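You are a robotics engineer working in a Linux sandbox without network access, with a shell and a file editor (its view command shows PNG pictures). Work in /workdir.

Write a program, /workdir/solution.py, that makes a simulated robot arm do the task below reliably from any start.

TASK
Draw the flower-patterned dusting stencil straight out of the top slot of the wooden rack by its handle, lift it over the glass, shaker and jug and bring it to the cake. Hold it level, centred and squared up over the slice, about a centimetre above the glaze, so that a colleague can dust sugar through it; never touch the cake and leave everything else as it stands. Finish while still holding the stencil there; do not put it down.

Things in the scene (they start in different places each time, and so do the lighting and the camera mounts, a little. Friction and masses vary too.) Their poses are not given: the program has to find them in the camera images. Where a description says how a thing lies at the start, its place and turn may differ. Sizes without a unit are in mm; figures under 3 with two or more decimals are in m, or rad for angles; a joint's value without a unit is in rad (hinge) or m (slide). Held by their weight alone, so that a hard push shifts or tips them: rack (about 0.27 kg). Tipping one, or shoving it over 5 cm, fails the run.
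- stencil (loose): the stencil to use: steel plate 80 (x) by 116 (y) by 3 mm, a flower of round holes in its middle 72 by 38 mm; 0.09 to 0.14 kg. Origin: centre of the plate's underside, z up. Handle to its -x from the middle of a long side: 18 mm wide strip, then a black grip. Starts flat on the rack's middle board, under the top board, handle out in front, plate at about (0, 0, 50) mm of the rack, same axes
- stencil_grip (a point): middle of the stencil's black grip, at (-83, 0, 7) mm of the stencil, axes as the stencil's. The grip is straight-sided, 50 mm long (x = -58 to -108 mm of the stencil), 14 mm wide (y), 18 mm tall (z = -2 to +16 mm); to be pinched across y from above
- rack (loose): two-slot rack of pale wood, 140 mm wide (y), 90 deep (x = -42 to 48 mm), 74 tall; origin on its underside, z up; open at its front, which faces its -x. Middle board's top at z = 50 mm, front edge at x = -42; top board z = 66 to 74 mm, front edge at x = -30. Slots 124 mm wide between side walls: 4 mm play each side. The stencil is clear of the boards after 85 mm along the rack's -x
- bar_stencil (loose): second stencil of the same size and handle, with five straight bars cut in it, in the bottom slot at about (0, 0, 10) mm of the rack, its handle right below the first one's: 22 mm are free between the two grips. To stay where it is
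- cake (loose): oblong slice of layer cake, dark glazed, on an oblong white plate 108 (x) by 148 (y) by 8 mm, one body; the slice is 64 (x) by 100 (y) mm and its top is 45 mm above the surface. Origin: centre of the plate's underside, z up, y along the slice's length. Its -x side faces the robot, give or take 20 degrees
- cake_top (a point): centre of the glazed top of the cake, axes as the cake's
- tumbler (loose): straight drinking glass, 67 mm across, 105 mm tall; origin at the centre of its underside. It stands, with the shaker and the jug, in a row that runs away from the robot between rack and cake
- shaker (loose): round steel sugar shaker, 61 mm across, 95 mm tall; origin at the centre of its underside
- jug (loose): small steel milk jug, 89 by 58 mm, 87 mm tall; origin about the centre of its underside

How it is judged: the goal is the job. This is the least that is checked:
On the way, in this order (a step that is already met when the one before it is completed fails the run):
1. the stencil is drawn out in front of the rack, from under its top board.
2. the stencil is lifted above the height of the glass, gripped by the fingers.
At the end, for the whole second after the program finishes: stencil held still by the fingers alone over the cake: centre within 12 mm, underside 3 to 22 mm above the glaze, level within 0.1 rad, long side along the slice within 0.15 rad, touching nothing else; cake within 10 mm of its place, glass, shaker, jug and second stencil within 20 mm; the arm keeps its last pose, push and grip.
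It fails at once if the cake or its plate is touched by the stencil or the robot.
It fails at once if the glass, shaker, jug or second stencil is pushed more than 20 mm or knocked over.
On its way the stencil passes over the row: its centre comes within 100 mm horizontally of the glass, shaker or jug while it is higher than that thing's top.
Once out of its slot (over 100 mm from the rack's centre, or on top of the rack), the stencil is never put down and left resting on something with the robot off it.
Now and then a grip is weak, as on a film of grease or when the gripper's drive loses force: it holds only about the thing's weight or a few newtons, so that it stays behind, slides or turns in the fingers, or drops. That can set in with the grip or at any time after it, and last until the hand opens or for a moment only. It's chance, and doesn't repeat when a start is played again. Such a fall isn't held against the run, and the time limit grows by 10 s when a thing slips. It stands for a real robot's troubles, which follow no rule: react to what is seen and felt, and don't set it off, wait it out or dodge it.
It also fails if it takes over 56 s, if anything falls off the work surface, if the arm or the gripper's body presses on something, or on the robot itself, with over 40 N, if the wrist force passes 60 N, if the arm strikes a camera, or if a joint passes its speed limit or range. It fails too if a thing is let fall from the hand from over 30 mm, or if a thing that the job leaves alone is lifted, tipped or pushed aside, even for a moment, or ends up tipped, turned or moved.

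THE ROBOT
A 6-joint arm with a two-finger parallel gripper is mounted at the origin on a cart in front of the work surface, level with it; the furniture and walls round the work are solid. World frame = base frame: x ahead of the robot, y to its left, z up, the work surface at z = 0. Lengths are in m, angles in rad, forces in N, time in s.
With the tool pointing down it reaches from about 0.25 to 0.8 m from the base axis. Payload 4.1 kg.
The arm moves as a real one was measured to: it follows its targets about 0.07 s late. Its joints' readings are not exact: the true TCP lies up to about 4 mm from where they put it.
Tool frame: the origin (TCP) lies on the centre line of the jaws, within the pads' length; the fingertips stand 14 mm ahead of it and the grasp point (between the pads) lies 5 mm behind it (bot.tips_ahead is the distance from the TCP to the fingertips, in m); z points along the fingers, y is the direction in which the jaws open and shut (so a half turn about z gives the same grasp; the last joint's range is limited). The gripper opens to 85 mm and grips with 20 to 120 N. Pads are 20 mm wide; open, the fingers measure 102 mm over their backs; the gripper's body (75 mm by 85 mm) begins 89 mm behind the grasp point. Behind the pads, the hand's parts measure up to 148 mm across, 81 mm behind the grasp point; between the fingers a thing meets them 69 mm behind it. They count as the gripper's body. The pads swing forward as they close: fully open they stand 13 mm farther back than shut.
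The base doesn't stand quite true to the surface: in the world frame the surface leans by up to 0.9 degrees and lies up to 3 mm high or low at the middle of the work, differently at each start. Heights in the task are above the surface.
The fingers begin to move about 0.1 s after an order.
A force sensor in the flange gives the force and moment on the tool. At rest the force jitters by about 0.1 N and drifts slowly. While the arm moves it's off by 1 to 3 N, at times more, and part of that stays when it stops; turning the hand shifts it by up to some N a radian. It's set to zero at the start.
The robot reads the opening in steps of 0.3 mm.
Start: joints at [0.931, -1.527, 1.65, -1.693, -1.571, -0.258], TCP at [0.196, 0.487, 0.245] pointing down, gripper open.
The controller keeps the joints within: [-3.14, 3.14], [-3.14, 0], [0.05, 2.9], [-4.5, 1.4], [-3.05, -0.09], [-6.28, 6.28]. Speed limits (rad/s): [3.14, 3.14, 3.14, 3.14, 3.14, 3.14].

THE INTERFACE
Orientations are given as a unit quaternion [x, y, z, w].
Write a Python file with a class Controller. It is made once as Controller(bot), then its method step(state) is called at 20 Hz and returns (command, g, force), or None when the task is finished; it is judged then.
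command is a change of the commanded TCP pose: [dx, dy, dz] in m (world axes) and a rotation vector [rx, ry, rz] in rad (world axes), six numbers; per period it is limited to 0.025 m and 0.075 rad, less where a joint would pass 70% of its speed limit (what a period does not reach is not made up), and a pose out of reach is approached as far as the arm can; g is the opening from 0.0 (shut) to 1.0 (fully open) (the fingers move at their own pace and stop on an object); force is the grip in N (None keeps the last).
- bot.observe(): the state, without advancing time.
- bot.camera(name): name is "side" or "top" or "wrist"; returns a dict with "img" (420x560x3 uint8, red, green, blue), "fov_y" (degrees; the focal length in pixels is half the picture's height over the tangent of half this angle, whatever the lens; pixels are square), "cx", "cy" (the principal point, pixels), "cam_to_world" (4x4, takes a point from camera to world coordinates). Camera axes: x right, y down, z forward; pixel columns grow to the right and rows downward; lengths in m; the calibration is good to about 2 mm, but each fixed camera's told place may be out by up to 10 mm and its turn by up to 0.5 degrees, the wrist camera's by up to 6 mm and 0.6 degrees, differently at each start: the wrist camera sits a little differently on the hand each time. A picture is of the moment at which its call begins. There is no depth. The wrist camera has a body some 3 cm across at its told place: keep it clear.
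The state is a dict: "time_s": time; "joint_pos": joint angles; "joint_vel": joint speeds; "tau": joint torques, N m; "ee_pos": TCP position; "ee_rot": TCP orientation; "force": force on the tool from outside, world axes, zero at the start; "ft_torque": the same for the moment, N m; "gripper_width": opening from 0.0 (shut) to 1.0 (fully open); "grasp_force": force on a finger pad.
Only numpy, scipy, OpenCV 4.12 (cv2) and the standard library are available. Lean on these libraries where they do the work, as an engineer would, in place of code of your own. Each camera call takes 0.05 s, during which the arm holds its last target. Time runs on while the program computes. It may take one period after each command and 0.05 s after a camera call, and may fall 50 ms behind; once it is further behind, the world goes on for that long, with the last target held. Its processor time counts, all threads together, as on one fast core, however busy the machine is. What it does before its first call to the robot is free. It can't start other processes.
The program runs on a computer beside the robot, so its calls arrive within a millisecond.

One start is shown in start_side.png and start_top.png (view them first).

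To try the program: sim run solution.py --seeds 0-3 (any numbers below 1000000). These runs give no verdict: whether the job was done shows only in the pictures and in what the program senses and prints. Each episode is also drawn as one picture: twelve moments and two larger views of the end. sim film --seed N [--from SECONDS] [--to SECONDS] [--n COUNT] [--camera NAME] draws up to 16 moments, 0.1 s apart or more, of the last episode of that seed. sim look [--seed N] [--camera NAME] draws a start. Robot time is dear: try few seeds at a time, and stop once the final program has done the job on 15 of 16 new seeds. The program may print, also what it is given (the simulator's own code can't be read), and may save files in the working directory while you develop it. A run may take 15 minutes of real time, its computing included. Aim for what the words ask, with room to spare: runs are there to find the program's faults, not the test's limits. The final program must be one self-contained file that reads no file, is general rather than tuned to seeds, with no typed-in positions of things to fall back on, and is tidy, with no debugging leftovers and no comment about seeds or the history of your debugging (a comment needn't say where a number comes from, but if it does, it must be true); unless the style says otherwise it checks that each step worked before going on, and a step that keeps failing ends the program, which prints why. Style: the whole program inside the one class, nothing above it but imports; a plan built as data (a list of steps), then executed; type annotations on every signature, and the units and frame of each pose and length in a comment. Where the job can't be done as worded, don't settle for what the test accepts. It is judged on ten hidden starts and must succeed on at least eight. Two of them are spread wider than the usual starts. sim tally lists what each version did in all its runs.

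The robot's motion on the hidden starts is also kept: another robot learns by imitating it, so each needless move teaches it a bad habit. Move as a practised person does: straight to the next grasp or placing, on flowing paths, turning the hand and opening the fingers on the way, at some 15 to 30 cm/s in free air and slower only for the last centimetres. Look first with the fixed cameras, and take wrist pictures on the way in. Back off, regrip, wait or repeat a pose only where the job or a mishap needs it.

View /workdir/start_side.png

View /workdir/start_top.png

```bash
cd /workdir; ls -la; sim --help; sim run --help; sim look --help; sim film --help; nproc; python3 -V
```

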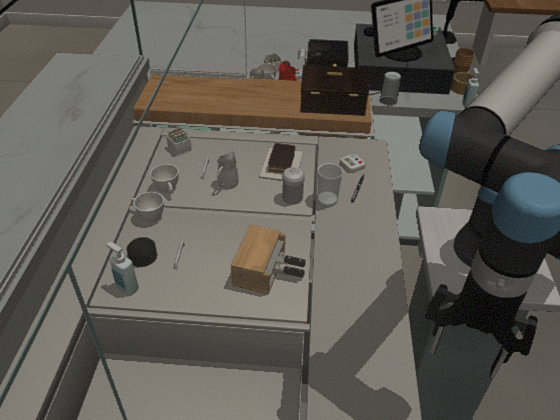

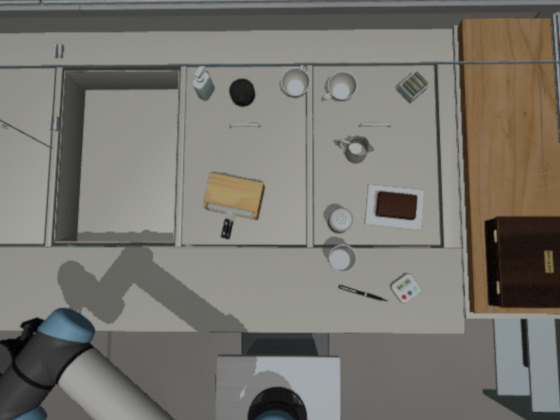

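```text
total 688
drwxr-xr-x  3 agent agent   4096 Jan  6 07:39 .
drwxr-xr-x 23 root  root    4096 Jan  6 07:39 ..
drwxr-xr-x  2 agent agent   4096 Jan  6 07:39 pics
-rw-r--r--  1 agent agent 410351 Jan  1  1970 start_side.png
-rw-r--r--  1 agent agent 276296 Jan  1  1970 start_top.png
usage: sim [-h] {run,look,film,tally} ...

positional arguments:
  {run,look,film,tally}

options:
  -h, --help            show this help message and exit
usage: sim run [-h] [--seeds SEEDS] [--film] program

positional arguments:
  program

options:
  -h, --help     show this help message and exit
  --seeds SEEDS
  --film
usage: sim look [-h] [--seed SEED] [--camera CAMERA]

options:
  -h, --help       show this help message and exit
  --seed SEED
  --camera CAMERA
usage: sim film [-h] [--seed SEED] [--from START] [--to STOP] [--n N]
                [--camera CAMERA]

options:
  -h, --help       show this help message and exit
  --seed SEED
  --from START
  --to STOP
  --n N
  --camera CAMERA
4
Python 3.13.15
```

```bash
cd /workdir; mkdir -p d; cat > cap.py <<'E'
import numpy as np, cv2, pickle, os, time
class Controller:
    def __init__(s, bot):
        s.bot=bot
        d={n:bot.camera(n) for n in ("side","top","wrist")}
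        d['state']=bot.observe()
        k=len([f for f in os.listdir('/workdir/d') if f.endswith('.pkl')])
        pickle.dump(d,open(f'/workdir/d/s{k}.pkl','wb'))
        if k==0:
            print(d['state'], bot.tips_ahead, dir(bot))
        if k<2:
          for n in ("side","top","wrist"):
            print(n,{a:np.round(b,4) for a,b in d[n].items() if a!='img'})
    def step(s,st): return None
E
sim run cap.py --seeds 0-11; ls d pics; sim tally
```

```text
seed 0: ran (1.45 s)
  peaks (forces smoothed over 0.04 s; joint_speed as a share of its limit): {'wrist_N': 0.02, 'joint_speed': 0.0}
  printed:
    side {'fov_y': np.float64(43.0446), 'cx': np.float64(279.2244), 'cy': np.float64(210.6266), 'cam_to_world': array([[-0.9969, -0.0467,  0.0638,  0.4342],
           [-0.0787,  0.6597, -0.7474,  0.9536],
           [-0.0072, -0.7501, -0.6613,  0.9452],
           [ 0.    ,  0.    ,  0.    ,  1.    ]])}
    top {'fov_y': np.float64(44.1745), 'cx': np.float64(281.8124), 'cy': np.float64(211.0069), 'cam_to_world': array([[-2.0000e-04, -9.9150e-01,  1.3040e-01,  3.7040e-01],
           [-1.0000e+00,  1.1000e-03,  6.6000e-03, -2.3500e-02],
           [-6.6000e-03, -1.3040e-01, -9.9140e-01,  1.3726e+00],
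           [ 0.0000e+00,  0.0000e+00,  0.0000e+00,  1.0000e+00]])}
    wrist {'fov_y': np.float64(57.1742), 'cx': np.float64(281.9098), 'cy': np.float64(204.4123), 'cam_to_world': array([[ 0.9278, -0.3619, -0.09  ,  0.225 ],
           [-0.373 , -0.901 , -0.2214,  0.5516],
           [-0.001 ,  0.239 , -0.971 ,  0.4203],
           [ 0.    ,  0.    ,  0.    ,  1.    ]])}
seed 1: ran (1.45 s)
  peaks (forces smoothed over 0.04 s; joint_speed as a share of its limit): {'wrist_N': 0.02, 'joint_speed': 0.0}
seed 2: ran (1.45 s)
  peaks (forces smoothed over 0.04 s; joint_speed as a share of its limit): {'wrist_N': 0.04, 'joint_speed': 0.0}
  printed:
    {'time_s': 0.15, 'joint_pos': array([ 0.930912, -1.527108,  1.649604, -1.6932  , -1.5708  , -0.258108]), 'joint_vel': array([ 1.07412590e-03,  7.61884613e-06, -7.41754993e-04,  4.74362097e-04,
            3.13214056e-04,  3.31199874e-04]), 'tau': array([ 4.02354119e-02, -2.53368685e+01, -2.29158274e+01, -2.48712401e+00,
           -6.45930641e-04,  1.30517097e-04]), 'ee_pos': array([0.19559835, 0.48718764, 0.24516081]), 'ee_rot': array([ 8.28423048e-01,  5.60102894e-01, -4.29696178e-05,  1.69718683e-05]), 'force': array([-0.05786963, -0.00349328, -0.00195831]), 'ft_torque': array([-0.00701252, -0.02010447,  0.0101071 ]), 'grasp_force': 0.0, 'gripper_width': 0.9983606557377049} 0.014 ['PlanningError', '__class__', '__delattr__', '__dict__', '__dir__', '__doc__', '__eq__', '__format__', '__ge__', '__getattribute__', '__getstate__', '__gt__', '__hash__', '__init__', '__init_subclass__', '__le__', '__lt__', '__module__', '__ne__', '__new__', '__reduce__', '__reduce_ex__', '__repr__', '__setattr__', '__sizeof__', '__str__', '__subclasshook__', '__weakref__', 'camera', 'observe', 'tips_ahead']
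    side {'fov_y': np.float64(43.0446), 'cx': np.float64(279.2244), 'cy': np.float64(210.6266), 'cam_to_world': array([[-0.9969, -0.0323,  0.0718,  0.4553],
           [-0.0747,  0.6766, -0.7326,  0.9535],
           [-0.0249, -0.7357, -0.6769,  0.9632],
           [ 0.    ,  0.    ,  0.    ,  1.    ]])}
    top {'fov_y': np.float64(44.1745), 'cx': np.float64(281.8124), 'cy': np.float64(211.0069), 'cam_to_world': array([[-0.0298, -0.9909,  0.1316,  0.351 ],
           [-0.9994,  0.032 ,  0.014 , -0.0452],
           [-0.0181, -0.1311, -0.9912,  1.3943],
           [ 0.    ,  0.    ,  0.    ,  1.    ]])}
    wrist {'fov_y': np.float64(57.1742), 'cx': np.float64(281.9098), 'cy': np.float64(204.4123), 'cam_to_world': array([[ 0.9278, -0.3619, -0.09  ,  0.2251],
           [-0.373 , -0.901 , -0.2214,  0.5516],
           [-0.001 ,  0.239 , -0.971 ,  0.4203],
           [ 0.    ,  0.    ,  0.    ,  1.    ]])}
seed 3: ran (1.45 s)
  peaks (forces smoothed over 0.04 s; joint_speed as a share of its limit): {'wrist_N': 0.02, 'joint_speed': 0.0}
seed 4: ran (1.45 s)
  peaks (forces smoothed over 0.04 s; joint_speed as a share of its limit): {'wrist_N': 0.02, 'joint_speed': 0.0}
seed 5: ran (1.45 s)
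  peaks (forces smoothed over 0.04 s; joint_speed as a share of its limit): {'wrist_N': 0.03, 'joint_speed': 0.0}
seed 6: ran (1.45 s)
  peaks (forces smoothed over 0.04 s; joint_speed as a share of its limit): {'wrist_N': 0.02, 'joint_speed': 0.0}
seed 7: ran (1.45 s)
  peaks (forces smoothed over 0.04 s; joint_speed as a share of its limit): {'wrist_N': 0.02, 'joint_speed': 0.0}
seed 8: ran (1.45 s)
  peaks (forces smoothed over 0.04 s; joint_speed as a share of its limit): {'wrist_N': 0.02, 'joint_speed': 0.0}
seed 9: ran (1.45 s)
  peaks (forces smoothed over 0.04 s; joint_speed as a share of its limit): {'wrist_N': 0.01, 'joint_speed': 0.0}
seed 10: ran (1.45 s)
  peaks (forces smoothed over 0.04 s; joint_speed as a share of its limit): {'wrist_N': 0.03, 'joint_speed': 0.0}
seed 11: ran (1.45 s)
  peaks (forces smoothed over 0.04 s; joint_speed as a share of its limit): {'wrist_N': 0.03, 'joint_speed': 0.0}
12 run
d:
s0.pkl
s1.pkl
s10.pkl
s11.pkl
s2.pkl
s3.pkl
s4.pkl
s5.pkl
s6.pkl
s7.pkl
s8.pkl
s9.pkl

pics:
version 1, cap.py: 12 runs, on seeds 0-11; peak wrist force 0 N, highest fall 0 mm, largest shift of a thing to be left alone 0 mm
The program as it stands hasn't run.
```

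```bash
cd /workdir; cat > mont.py <<'E'
import pickle,cv2,numpy as np
D=[pickle.load(open(f'd/s{k}.pkl','rb')) for k in range(12)]
for n in ('top','side','wrist'):
    im=np.vstack([np.hstack([D[r*3+c][n]['img'] for c in range(3)]) for r in range(4)])
    cv2.imwrite(f'm_{n}.png',im[...,::-1])
E
python3 mont.py
```

View /workdir/m_top.png

View /workdir/m_side.png

View /workdir/m_wrist.png

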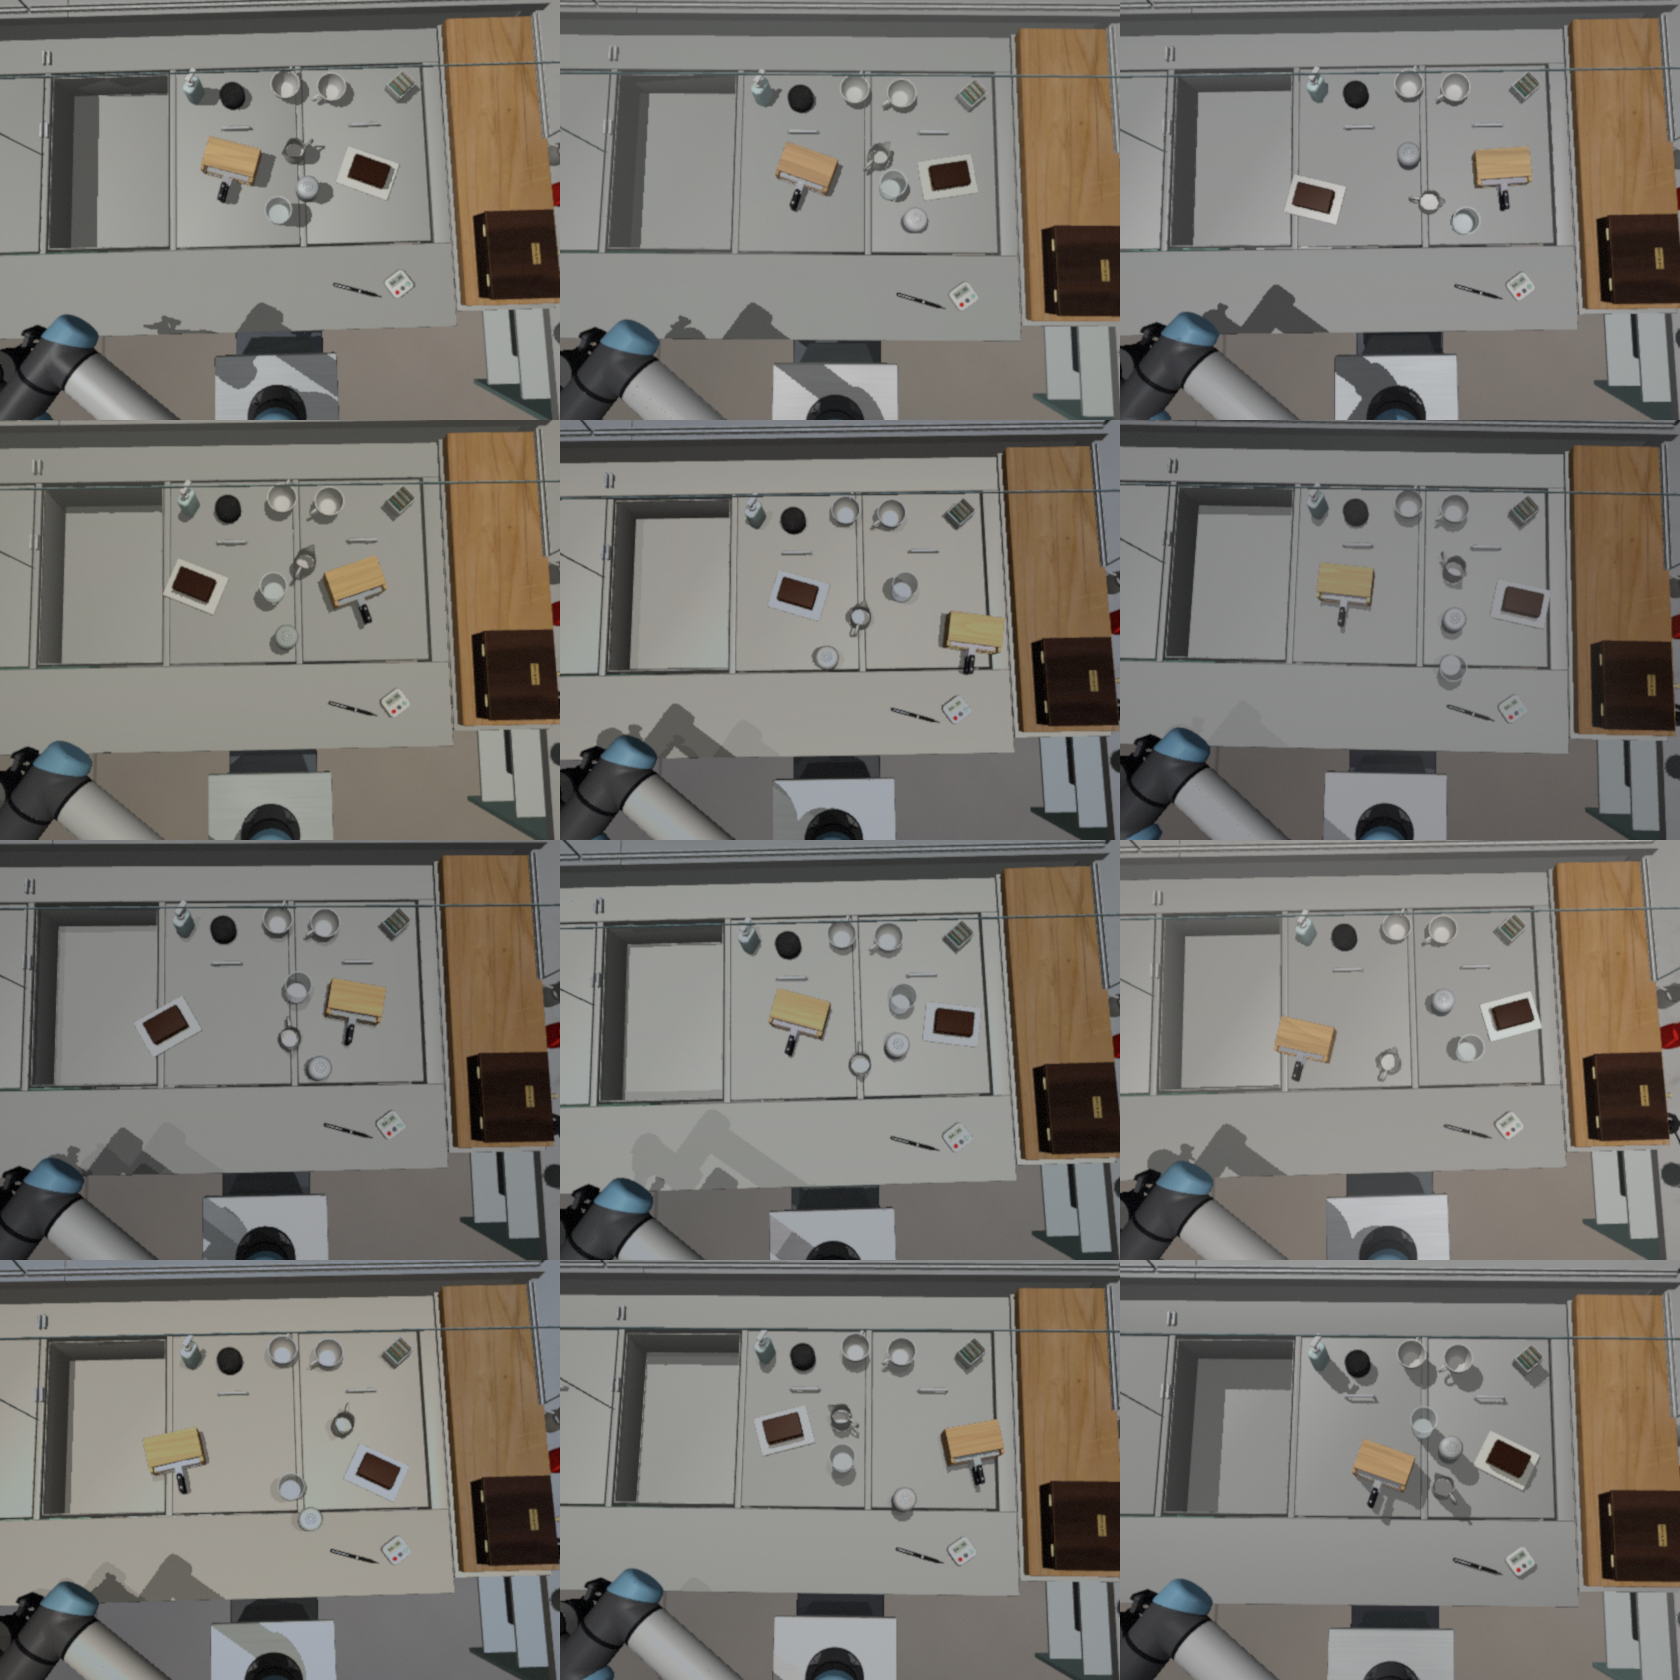

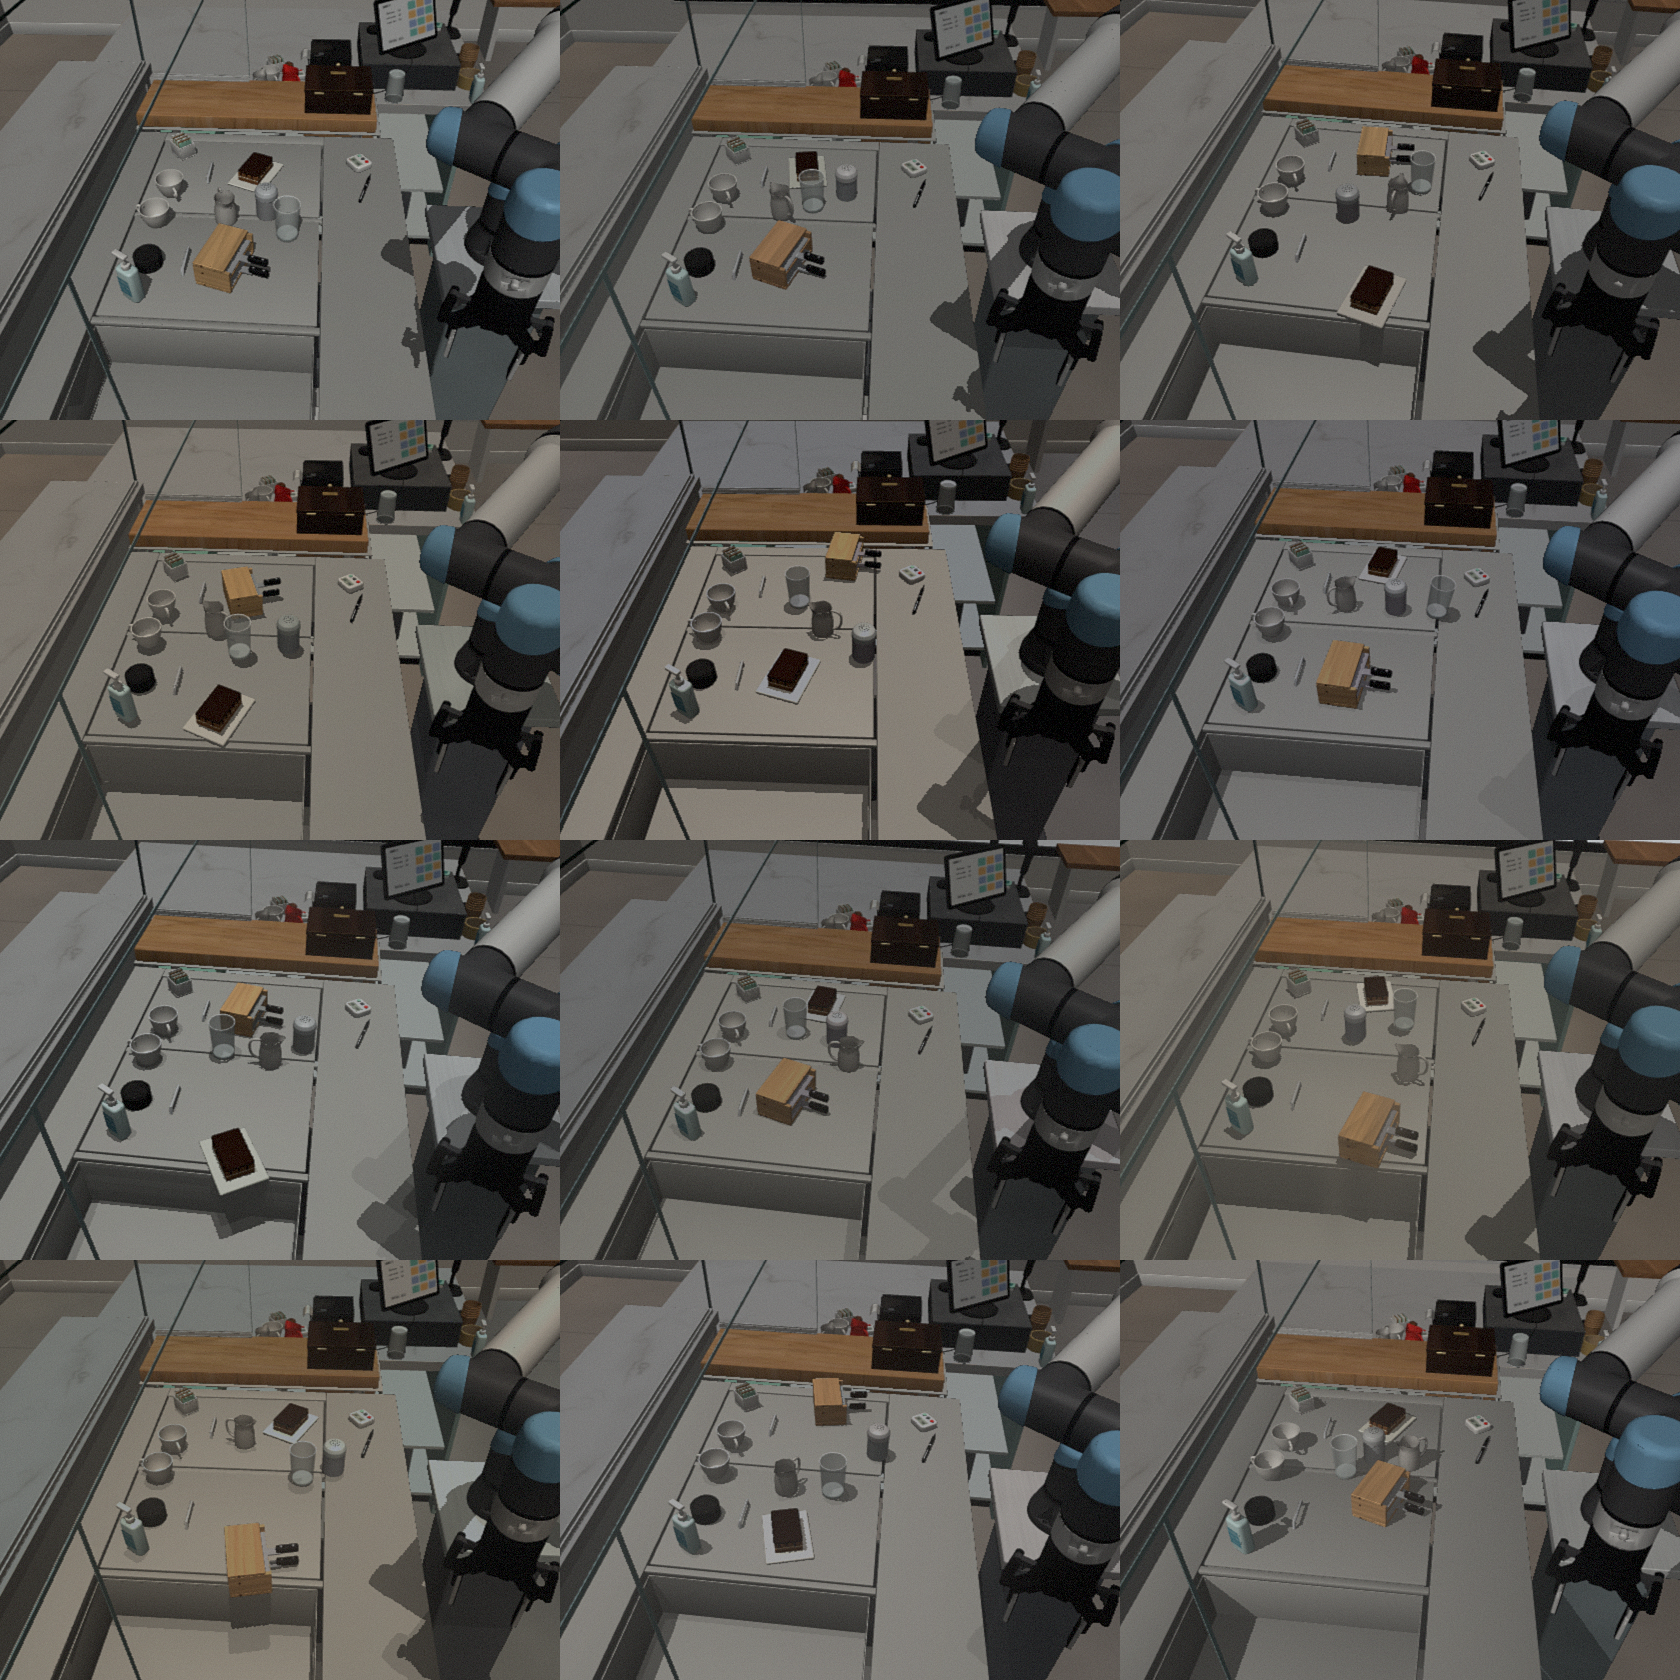

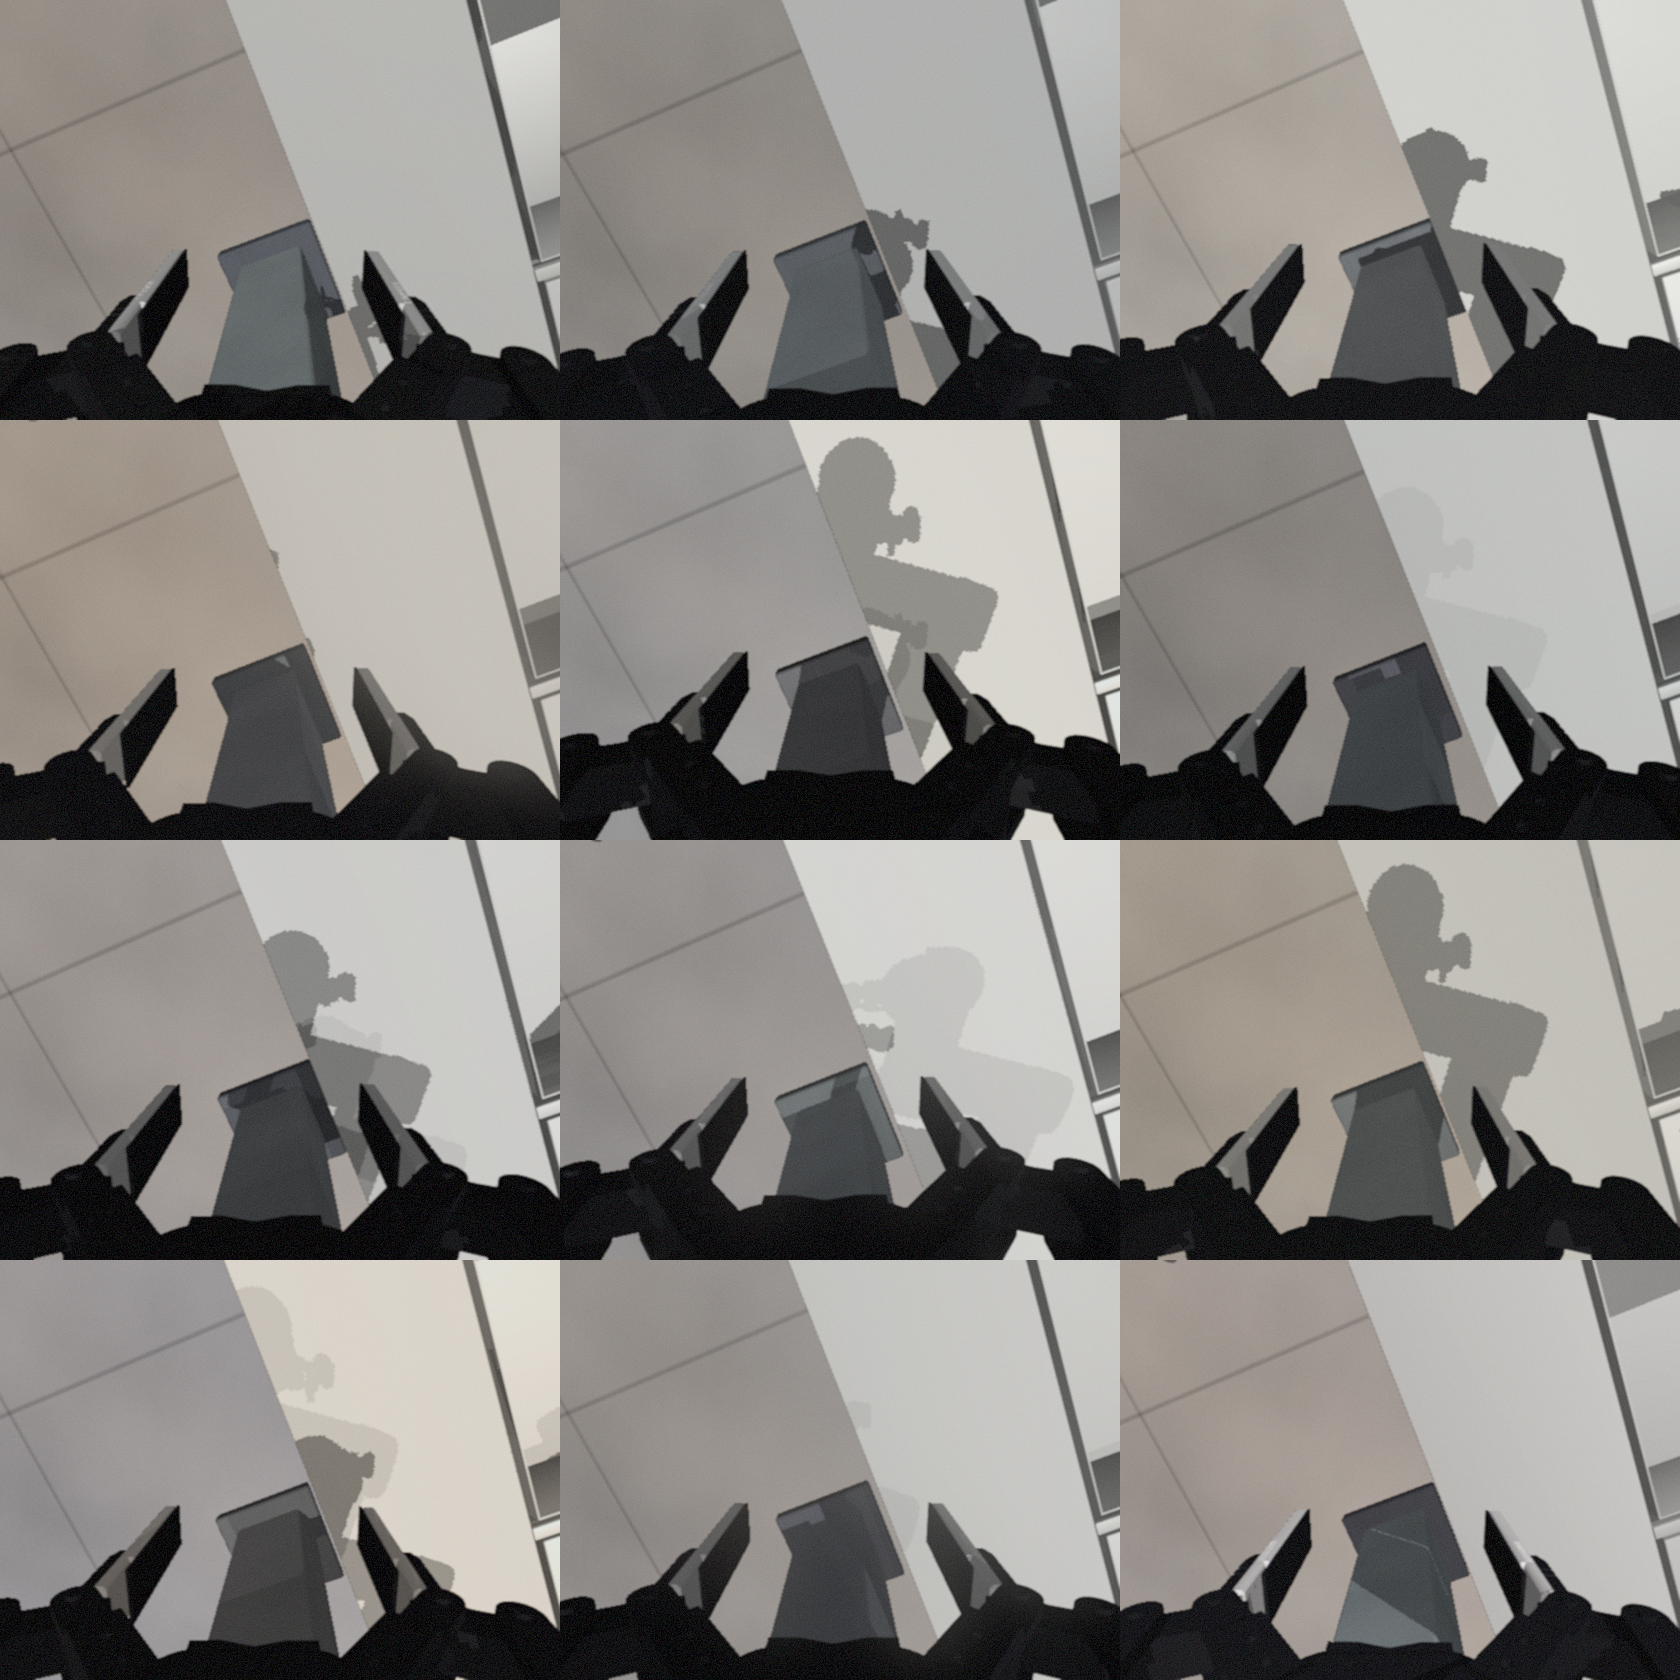

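```bash
cd /workdir; cat > z.py <<'E'
import pickle,cv2,numpy as np
from scipy.spatial.transform import Rotation as R
D=[pickle.load(open(f'd/s{k}.pkl','rb')) for k in range(12)]
a=[cv2.resize(D[k]['top']['img'][110:290,150:460],None,fx=3,fy=3,interpolation=cv2.INTER_CUBIC) for k in (0,5,4,11)]
w=[cv2.resize((255*(D[k]['wrist']['img'][215:395,120:430]/255)**.6).astype('uint8'),None,fx=3,fy=3,interpolation=cv2.INTER_CUBIC) for k in (3,11)]
cv2.imwrite('z.png',np.vstack([np.hstack(a[:2]),np.hstack(a[2:]),np.hstack(w)])[...,::-1])
for d in D:
    s=d['state'];T=np.eye(4);T[:3,:3]=R.from_quat(s['ee_rot']).as_matrix();T[:3,3]=s['ee_pos']
    X=np.linalg.inv(T)@d['wrist']['cam_to_world'];print(X[:3,3].round(4),R.from_matrix(X[:3,:3]).as_euler('xyz',degrees=True).round(2),d['wrist']['fov_y'],d['wrist']['cx'])
# straightness
g=cv2.GaussianBlur(D[3]['wrist']['img'].astype('f4').mean(2),(0,0),1)
P=[]
for y in range(3,270,4):
    x0=int(465+ (y)*0.245); r=g[y,x0-22:x0+3]; dd=-np.gradient(r); i=dd[1:-1].argmax()+1
    P.append((y,x0-22+i+.5*(dd[i-1]-dd[i+1])/(dd[i-1]-2*dd[i]+dd[i+1])))
P=np.array(P);print(np.polyfit(P[:,0],P[:,1],2), (P[:,1]-np.polyval(np.polyfit(P[:,0],P[:,1],1),P[:,0])).round(1))
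E
python3 z.py
```

View /workdir/z.png

```text
[ 0.0707  0.0033 -0.1752] [-1.382e+01 -5.000e-02  9.002e+01] 57.174159591660874 281.9097798678469
[ 0.0707  0.0033 -0.1752] [-1.382e+01 -5.000e-02  9.002e+01] 57.174159591660874 281.9097798678469
[ 0.0707  0.0033 -0.1752] [-1.382e+01 -5.000e-02  9.002e+01] 57.174159591660874 281.9097798678469
[ 0.0707  0.0033 -0.1752] [-1.382e+01 -5.000e-02  9.002e+01] 57.174159591660874 281.9097798678469
[ 0.0707  0.0033 -0.1752] [-1.382e+01 -5.000e-02  9.002e+01] 57.174159591660874 281.9097798678469
[ 0.0707  0.0033 -0.1752] [-1.382e+01 -5.000e-02  9.002e+01] 57.174159591660874 281.9097798678469
[ 0.0707  0.0033 -0.1752] [-1.382e+01 -5.000e-02  9.002e+01] 57.174159591660874 281.9097798678469
[ 0.0707  0.0033 -0.1752] [-1.382e+01 -5.000e-02  9.002e+01] 57.174159591660874 281.9097798678469
[ 0.0707  0.0033 -0.1752] [-1.382e+01 -5.000e-02  9.002e+01] 57.174159591660874 281.9097798678469
[ 0.0707  0.0033 -0.1752] [-1.382e+01 -5.000e-02  9.002e+01] 57.174159591660874 281.9097798678469
[ 0.0707  0.0033 -0.1752] [-1.382e+01 -5.000e-02  9.002e+01] 57.174159591660874 281.9097798678469
[ 0.0707  0.0033 -0.1752] [-1.382e+01 -5.000e-02  9.002e+01] 57.174159591660874 281.9097798678469
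[-2.86993131e-06  2.68353372e-01  4.56140215e+02] [ 0.  -0.  -0.   0.  -0.1  0.  -0.  -0.   0.   0.   0.  -0.  -0.1  0.
 -0.   0.  -0.1 -0.  -0.  -0.  -0.1 -0.  -0.   0.   0.  -0.  -0.1  0.1
 -0.   0.  -0.  -0.   0.  -0.  -0.  -0.  -0.   0.   0.  -0.   0.   0.1
  0.   0.1 -0.  -0.  -0.   0.1 -0.   0.1  0.   0.1  0.1  0.1  0.   0.1
  0.1  0.   0.   0.   0.   0.  -0.1  0.1  0.   0.1 -0.7]
```

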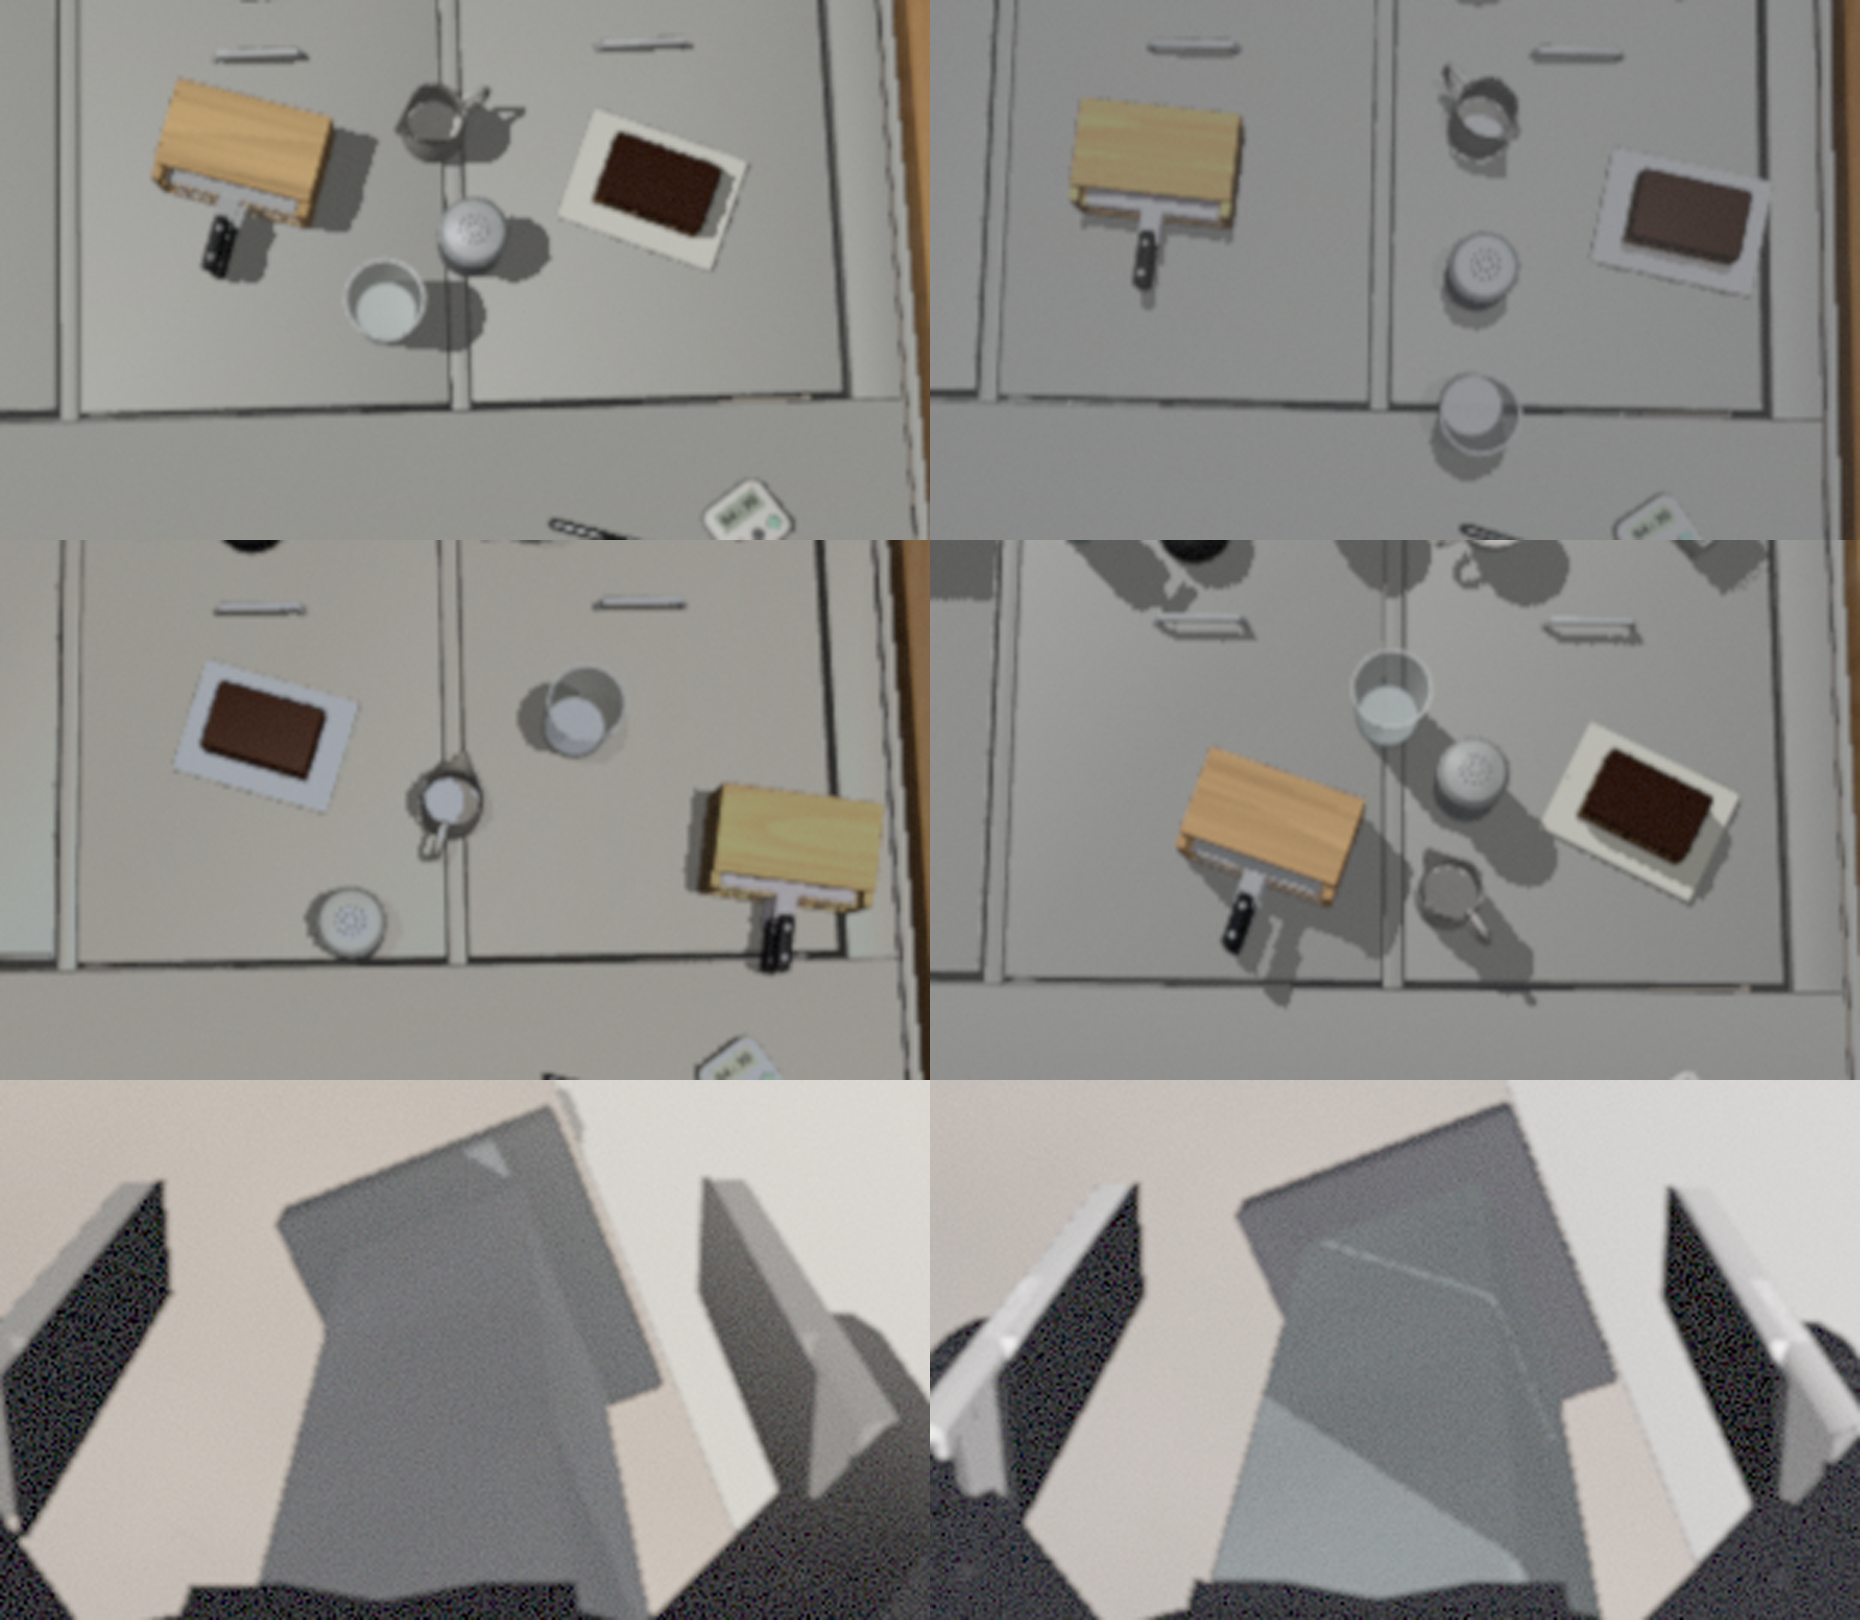

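```bash
cd /workdir; cat > coarse.py <<'E'
import pickle,cv2,numpy as np,time
def K(c):
    f=210/np.tan(np.radians(c['fov_y'])/2); return np.array([[f,0,c['cx']],[0,f,c['cy']],[0,0,1]])
X0,Y0,NX,NY=0.25,-0.6,0.62,1.15
def plan(c,z,res):
    P=K(c)@np.linalg.inv(c['cam_to_world'])[:3]
    H=P@np.array([[0,res,X0],[res,0,Y0],[0,0,z],[0,0,1]])
    return cv2.warpPerspective(c['img'],H,(int(NY/res),int(NX/res)),flags=cv2.INTER_LINEAR|cv2.WARP_INVERSE_MAP).astype('f4')
def rect(res,yaw,x0,x1,hy,n=32):
    g=np.arange(-n,n+1)*res; X,Y=np.meshgrid(g,g,indexing='ij')
    u=np.cos(yaw)*X+np.sin(yaw)*Y; v=-np.sin(yaw)*X+np.cos(yaw)*Y
    return (np.clip(np.minimum(u-x0,x1-u)/res+.5,0,1)*np.clip((hy-abs(v))/res+.5,0,1)).astype('f4')
def best(mask,res,x0,x1,hy):
    out=(-9,)
    for yaw in np.radians(np.arange(-60,61,5)):
        a=rect(res,yaw,x0,x1,hy,26); b=rect(res,yaw,x0-.016,x1+.016,hy+.016,26)-a
        s=cv2.filter2D(mask,-1,a/a.sum()-b/b.sum())
        _,m,_,(j,i)=cv2.minMaxLoc(s)
        if m>out[0]: out=(m,X0+i*res,Y0+j*res,yaw)
    return out
def find(c):
    res=.004
    p=cv2.GaussianBlur(plan(c,.074,res),(0,0),.6); r,g,b=p.transpose(2,0,1)
    rack=best((((r-b)/(r+b+10)>.17)&(r>70)).astype('f4'),res,-.030,.048,.07)
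    p=cv2.GaussianBlur(plan(c,.045,res),(0,0),.6); r,g,b=p.transpose(2,0,1)
    cake=best(((g<.55*np.median(g))&(r-g>4)).astype('f4'),res,-.032,.032,.05)
    return rack,cake
if __name__=='__main__':
  for k in range(12):
    d=pickle.load(open(f'd/s{k}.pkl','rb'));t=time.process_time();r=find(d['top']);print(np.round(r,3).tolist(),time.process_time()-t)
E
python3 coarse.py
cat > survey.py <<'E'
import numpy as np, cv2, pickle
from scipy.spatial.transform import Rotation as R
exec(open('/workdir/coarse.py').read().split("if __name__")[0])
class Controller:
    def __init__(s,bot):
        s.bot=bot; s.log=[]; s.top=bot.camera('top'); s.side=bot.camera('side'); s.w0=bot.camera('wrist'); s.s0=bot.observe()
        s.rack,s.cake=find(s.top); s.g=s.run(); s.p=s.s0['ee_pos'].copy(); s.r=R.from_quat(s.s0['ee_rot']); s.o=1.
    def go(s,p,yaw,T,pic=0):
        r=R.from_euler('z',yaw)*R.from_euler('x',np.pi); p0=s.p.copy(); dr=(r*s.r.inv()).as_rotvec(); n=int(T/.05); u0=0
        for i in range(1,n+1):
            u=i/n; u=u*u*(3-2*u); yield np.r_[(p-p0)*(u-u0),dr*(u-u0)],s.o,None; u0=u
            if pic and i%pic==0: s.log.append((s.bot.observe(),s.bot.camera('wrist')))
        s.p=p; s.r=r
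    def run(s):
        _,x,y,a=s.rack; g=np.array([x-.083*np.cos(a),y-.083*np.sin(a),0]); s.o=.55
        yield from s.go(g+[0,0,.18],a,2.5,10)
        yield from s.go(g+[0,0,.10],a,1,7)
        yield from s.go(s.p,a,.5,10)
        yield from s.go(g+[0,0,.2],a,1)
        _,x,y,a=s.cake; g=np.array([x-.083*np.cos(a),y-.083*np.sin(a),0])
        yield from s.go(g+[0,0,.2],a,2,8)
        pickle.dump(dict(top=s.top,side=s.side,w0=s.w0,s0=s.s0,log=s.log,rack=s.rack,cake=s.cake),open('/workdir/d/v%d.pk'%(abs(s.rack[2])*1000),'wb'))
    def step(s,st): return next(s.g,None)
E
sim run survey.py --seeds 0-3; ls d
```

```text
[[0.874, 0.666, 0.104, -0.262], [0.928, 0.63, -0.26, -0.349]] 0.24586692100000002
[[0.893, 0.654, 0.076, -0.349], [0.923, 0.638, -0.296, 0.175]] 0.12618379599999996
[[0.859, 0.634, -0.288, 0.0], [0.906, 0.562, 0.2, -0.262]] 0.12634849599999998
[[0.845, 0.626, -0.212, 0.349], [0.911, 0.63, 0.2, -0.436]] 0.12739833599999995
[[0.879, 0.518, -0.368, -0.175], [0.927, 0.638, 0.084, -0.349]] 0.12827912800000008
[[0.741, 0.634, 0.112, -0.087], [0.924, 0.606, -0.356, -0.175]] 0.13022020000000012
[[0.885, 0.642, -0.24, -0.175], [0.91, 0.594, 0.248, 0.524]] 0.12824643800000013
[[0.871, 0.642, 0.068, -0.262], [0.918, 0.61, -0.328, -0.175]] 0.13054608999999995
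[[0.863, 0.558, 0.204, -0.262], [0.894, 0.618, -0.34, 0.262]] 0.12979838999999993
[[0.873, 0.594, 0.236, 0.175], [0.927, 0.53, -0.292, -0.436]] 0.12604757499999986
[[0.89, 0.614, -0.348, 0.175], [0.891, 0.65, 0.148, 0.262]] 0.1281772779999999
[[0.898, 0.546, 0.024, -0.349], [0.908, 0.574, -0.3, -0.436]] 0.12569939500000005
seed 0: ran (9.25 s, 0.15 s of it while the program computed)
  peaks (forces smoothed over 0.04 s; joint_speed as a share of its limit): {'wrist_N': 3.88, 'joint_speed': 0.29}
seed 1: ran (9.25 s, 0.15 s of it while the program computed)
  peaks (forces smoothed over 0.04 s; joint_speed as a share of its limit): {'wrist_N': 5.75, 'joint_speed': 0.39}
seed 2: ran (9.25 s, 0.15 s of it while the program computed)
  peaks (forces smoothed over 0.04 s; joint_speed as a share of its limit): {'wrist_N': 3.84, 'joint_speed': 0.2}
seed 3: ran (9.25 s, 0.15 s of it while the program computed)
  peaks (forces smoothed over 0.04 s; joint_speed as a share of its limit): {'wrist_N': 6.04, 'joint_speed': 0.42}
seed 0 drawn, picture: /workdir/pics/film_16_0.png
seed 1 drawn, picture: /workdir/pics/film_16_1.png
seed 2 drawn, picture: /workdir/pics/film_16_2.png
seed 3 drawn, picture: /workdir/pics/film_16_3.png
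4 run
s0.pkl
s1.pkl
s10.pkl
s11.pkl
s2.pkl
s3.pkl
s4.pkl
s5.pkl
s6.pkl
s7.pkl
s8.pkl
s9.pkl
v103.pk
v211.pk
v288.pk
v76.pk
```

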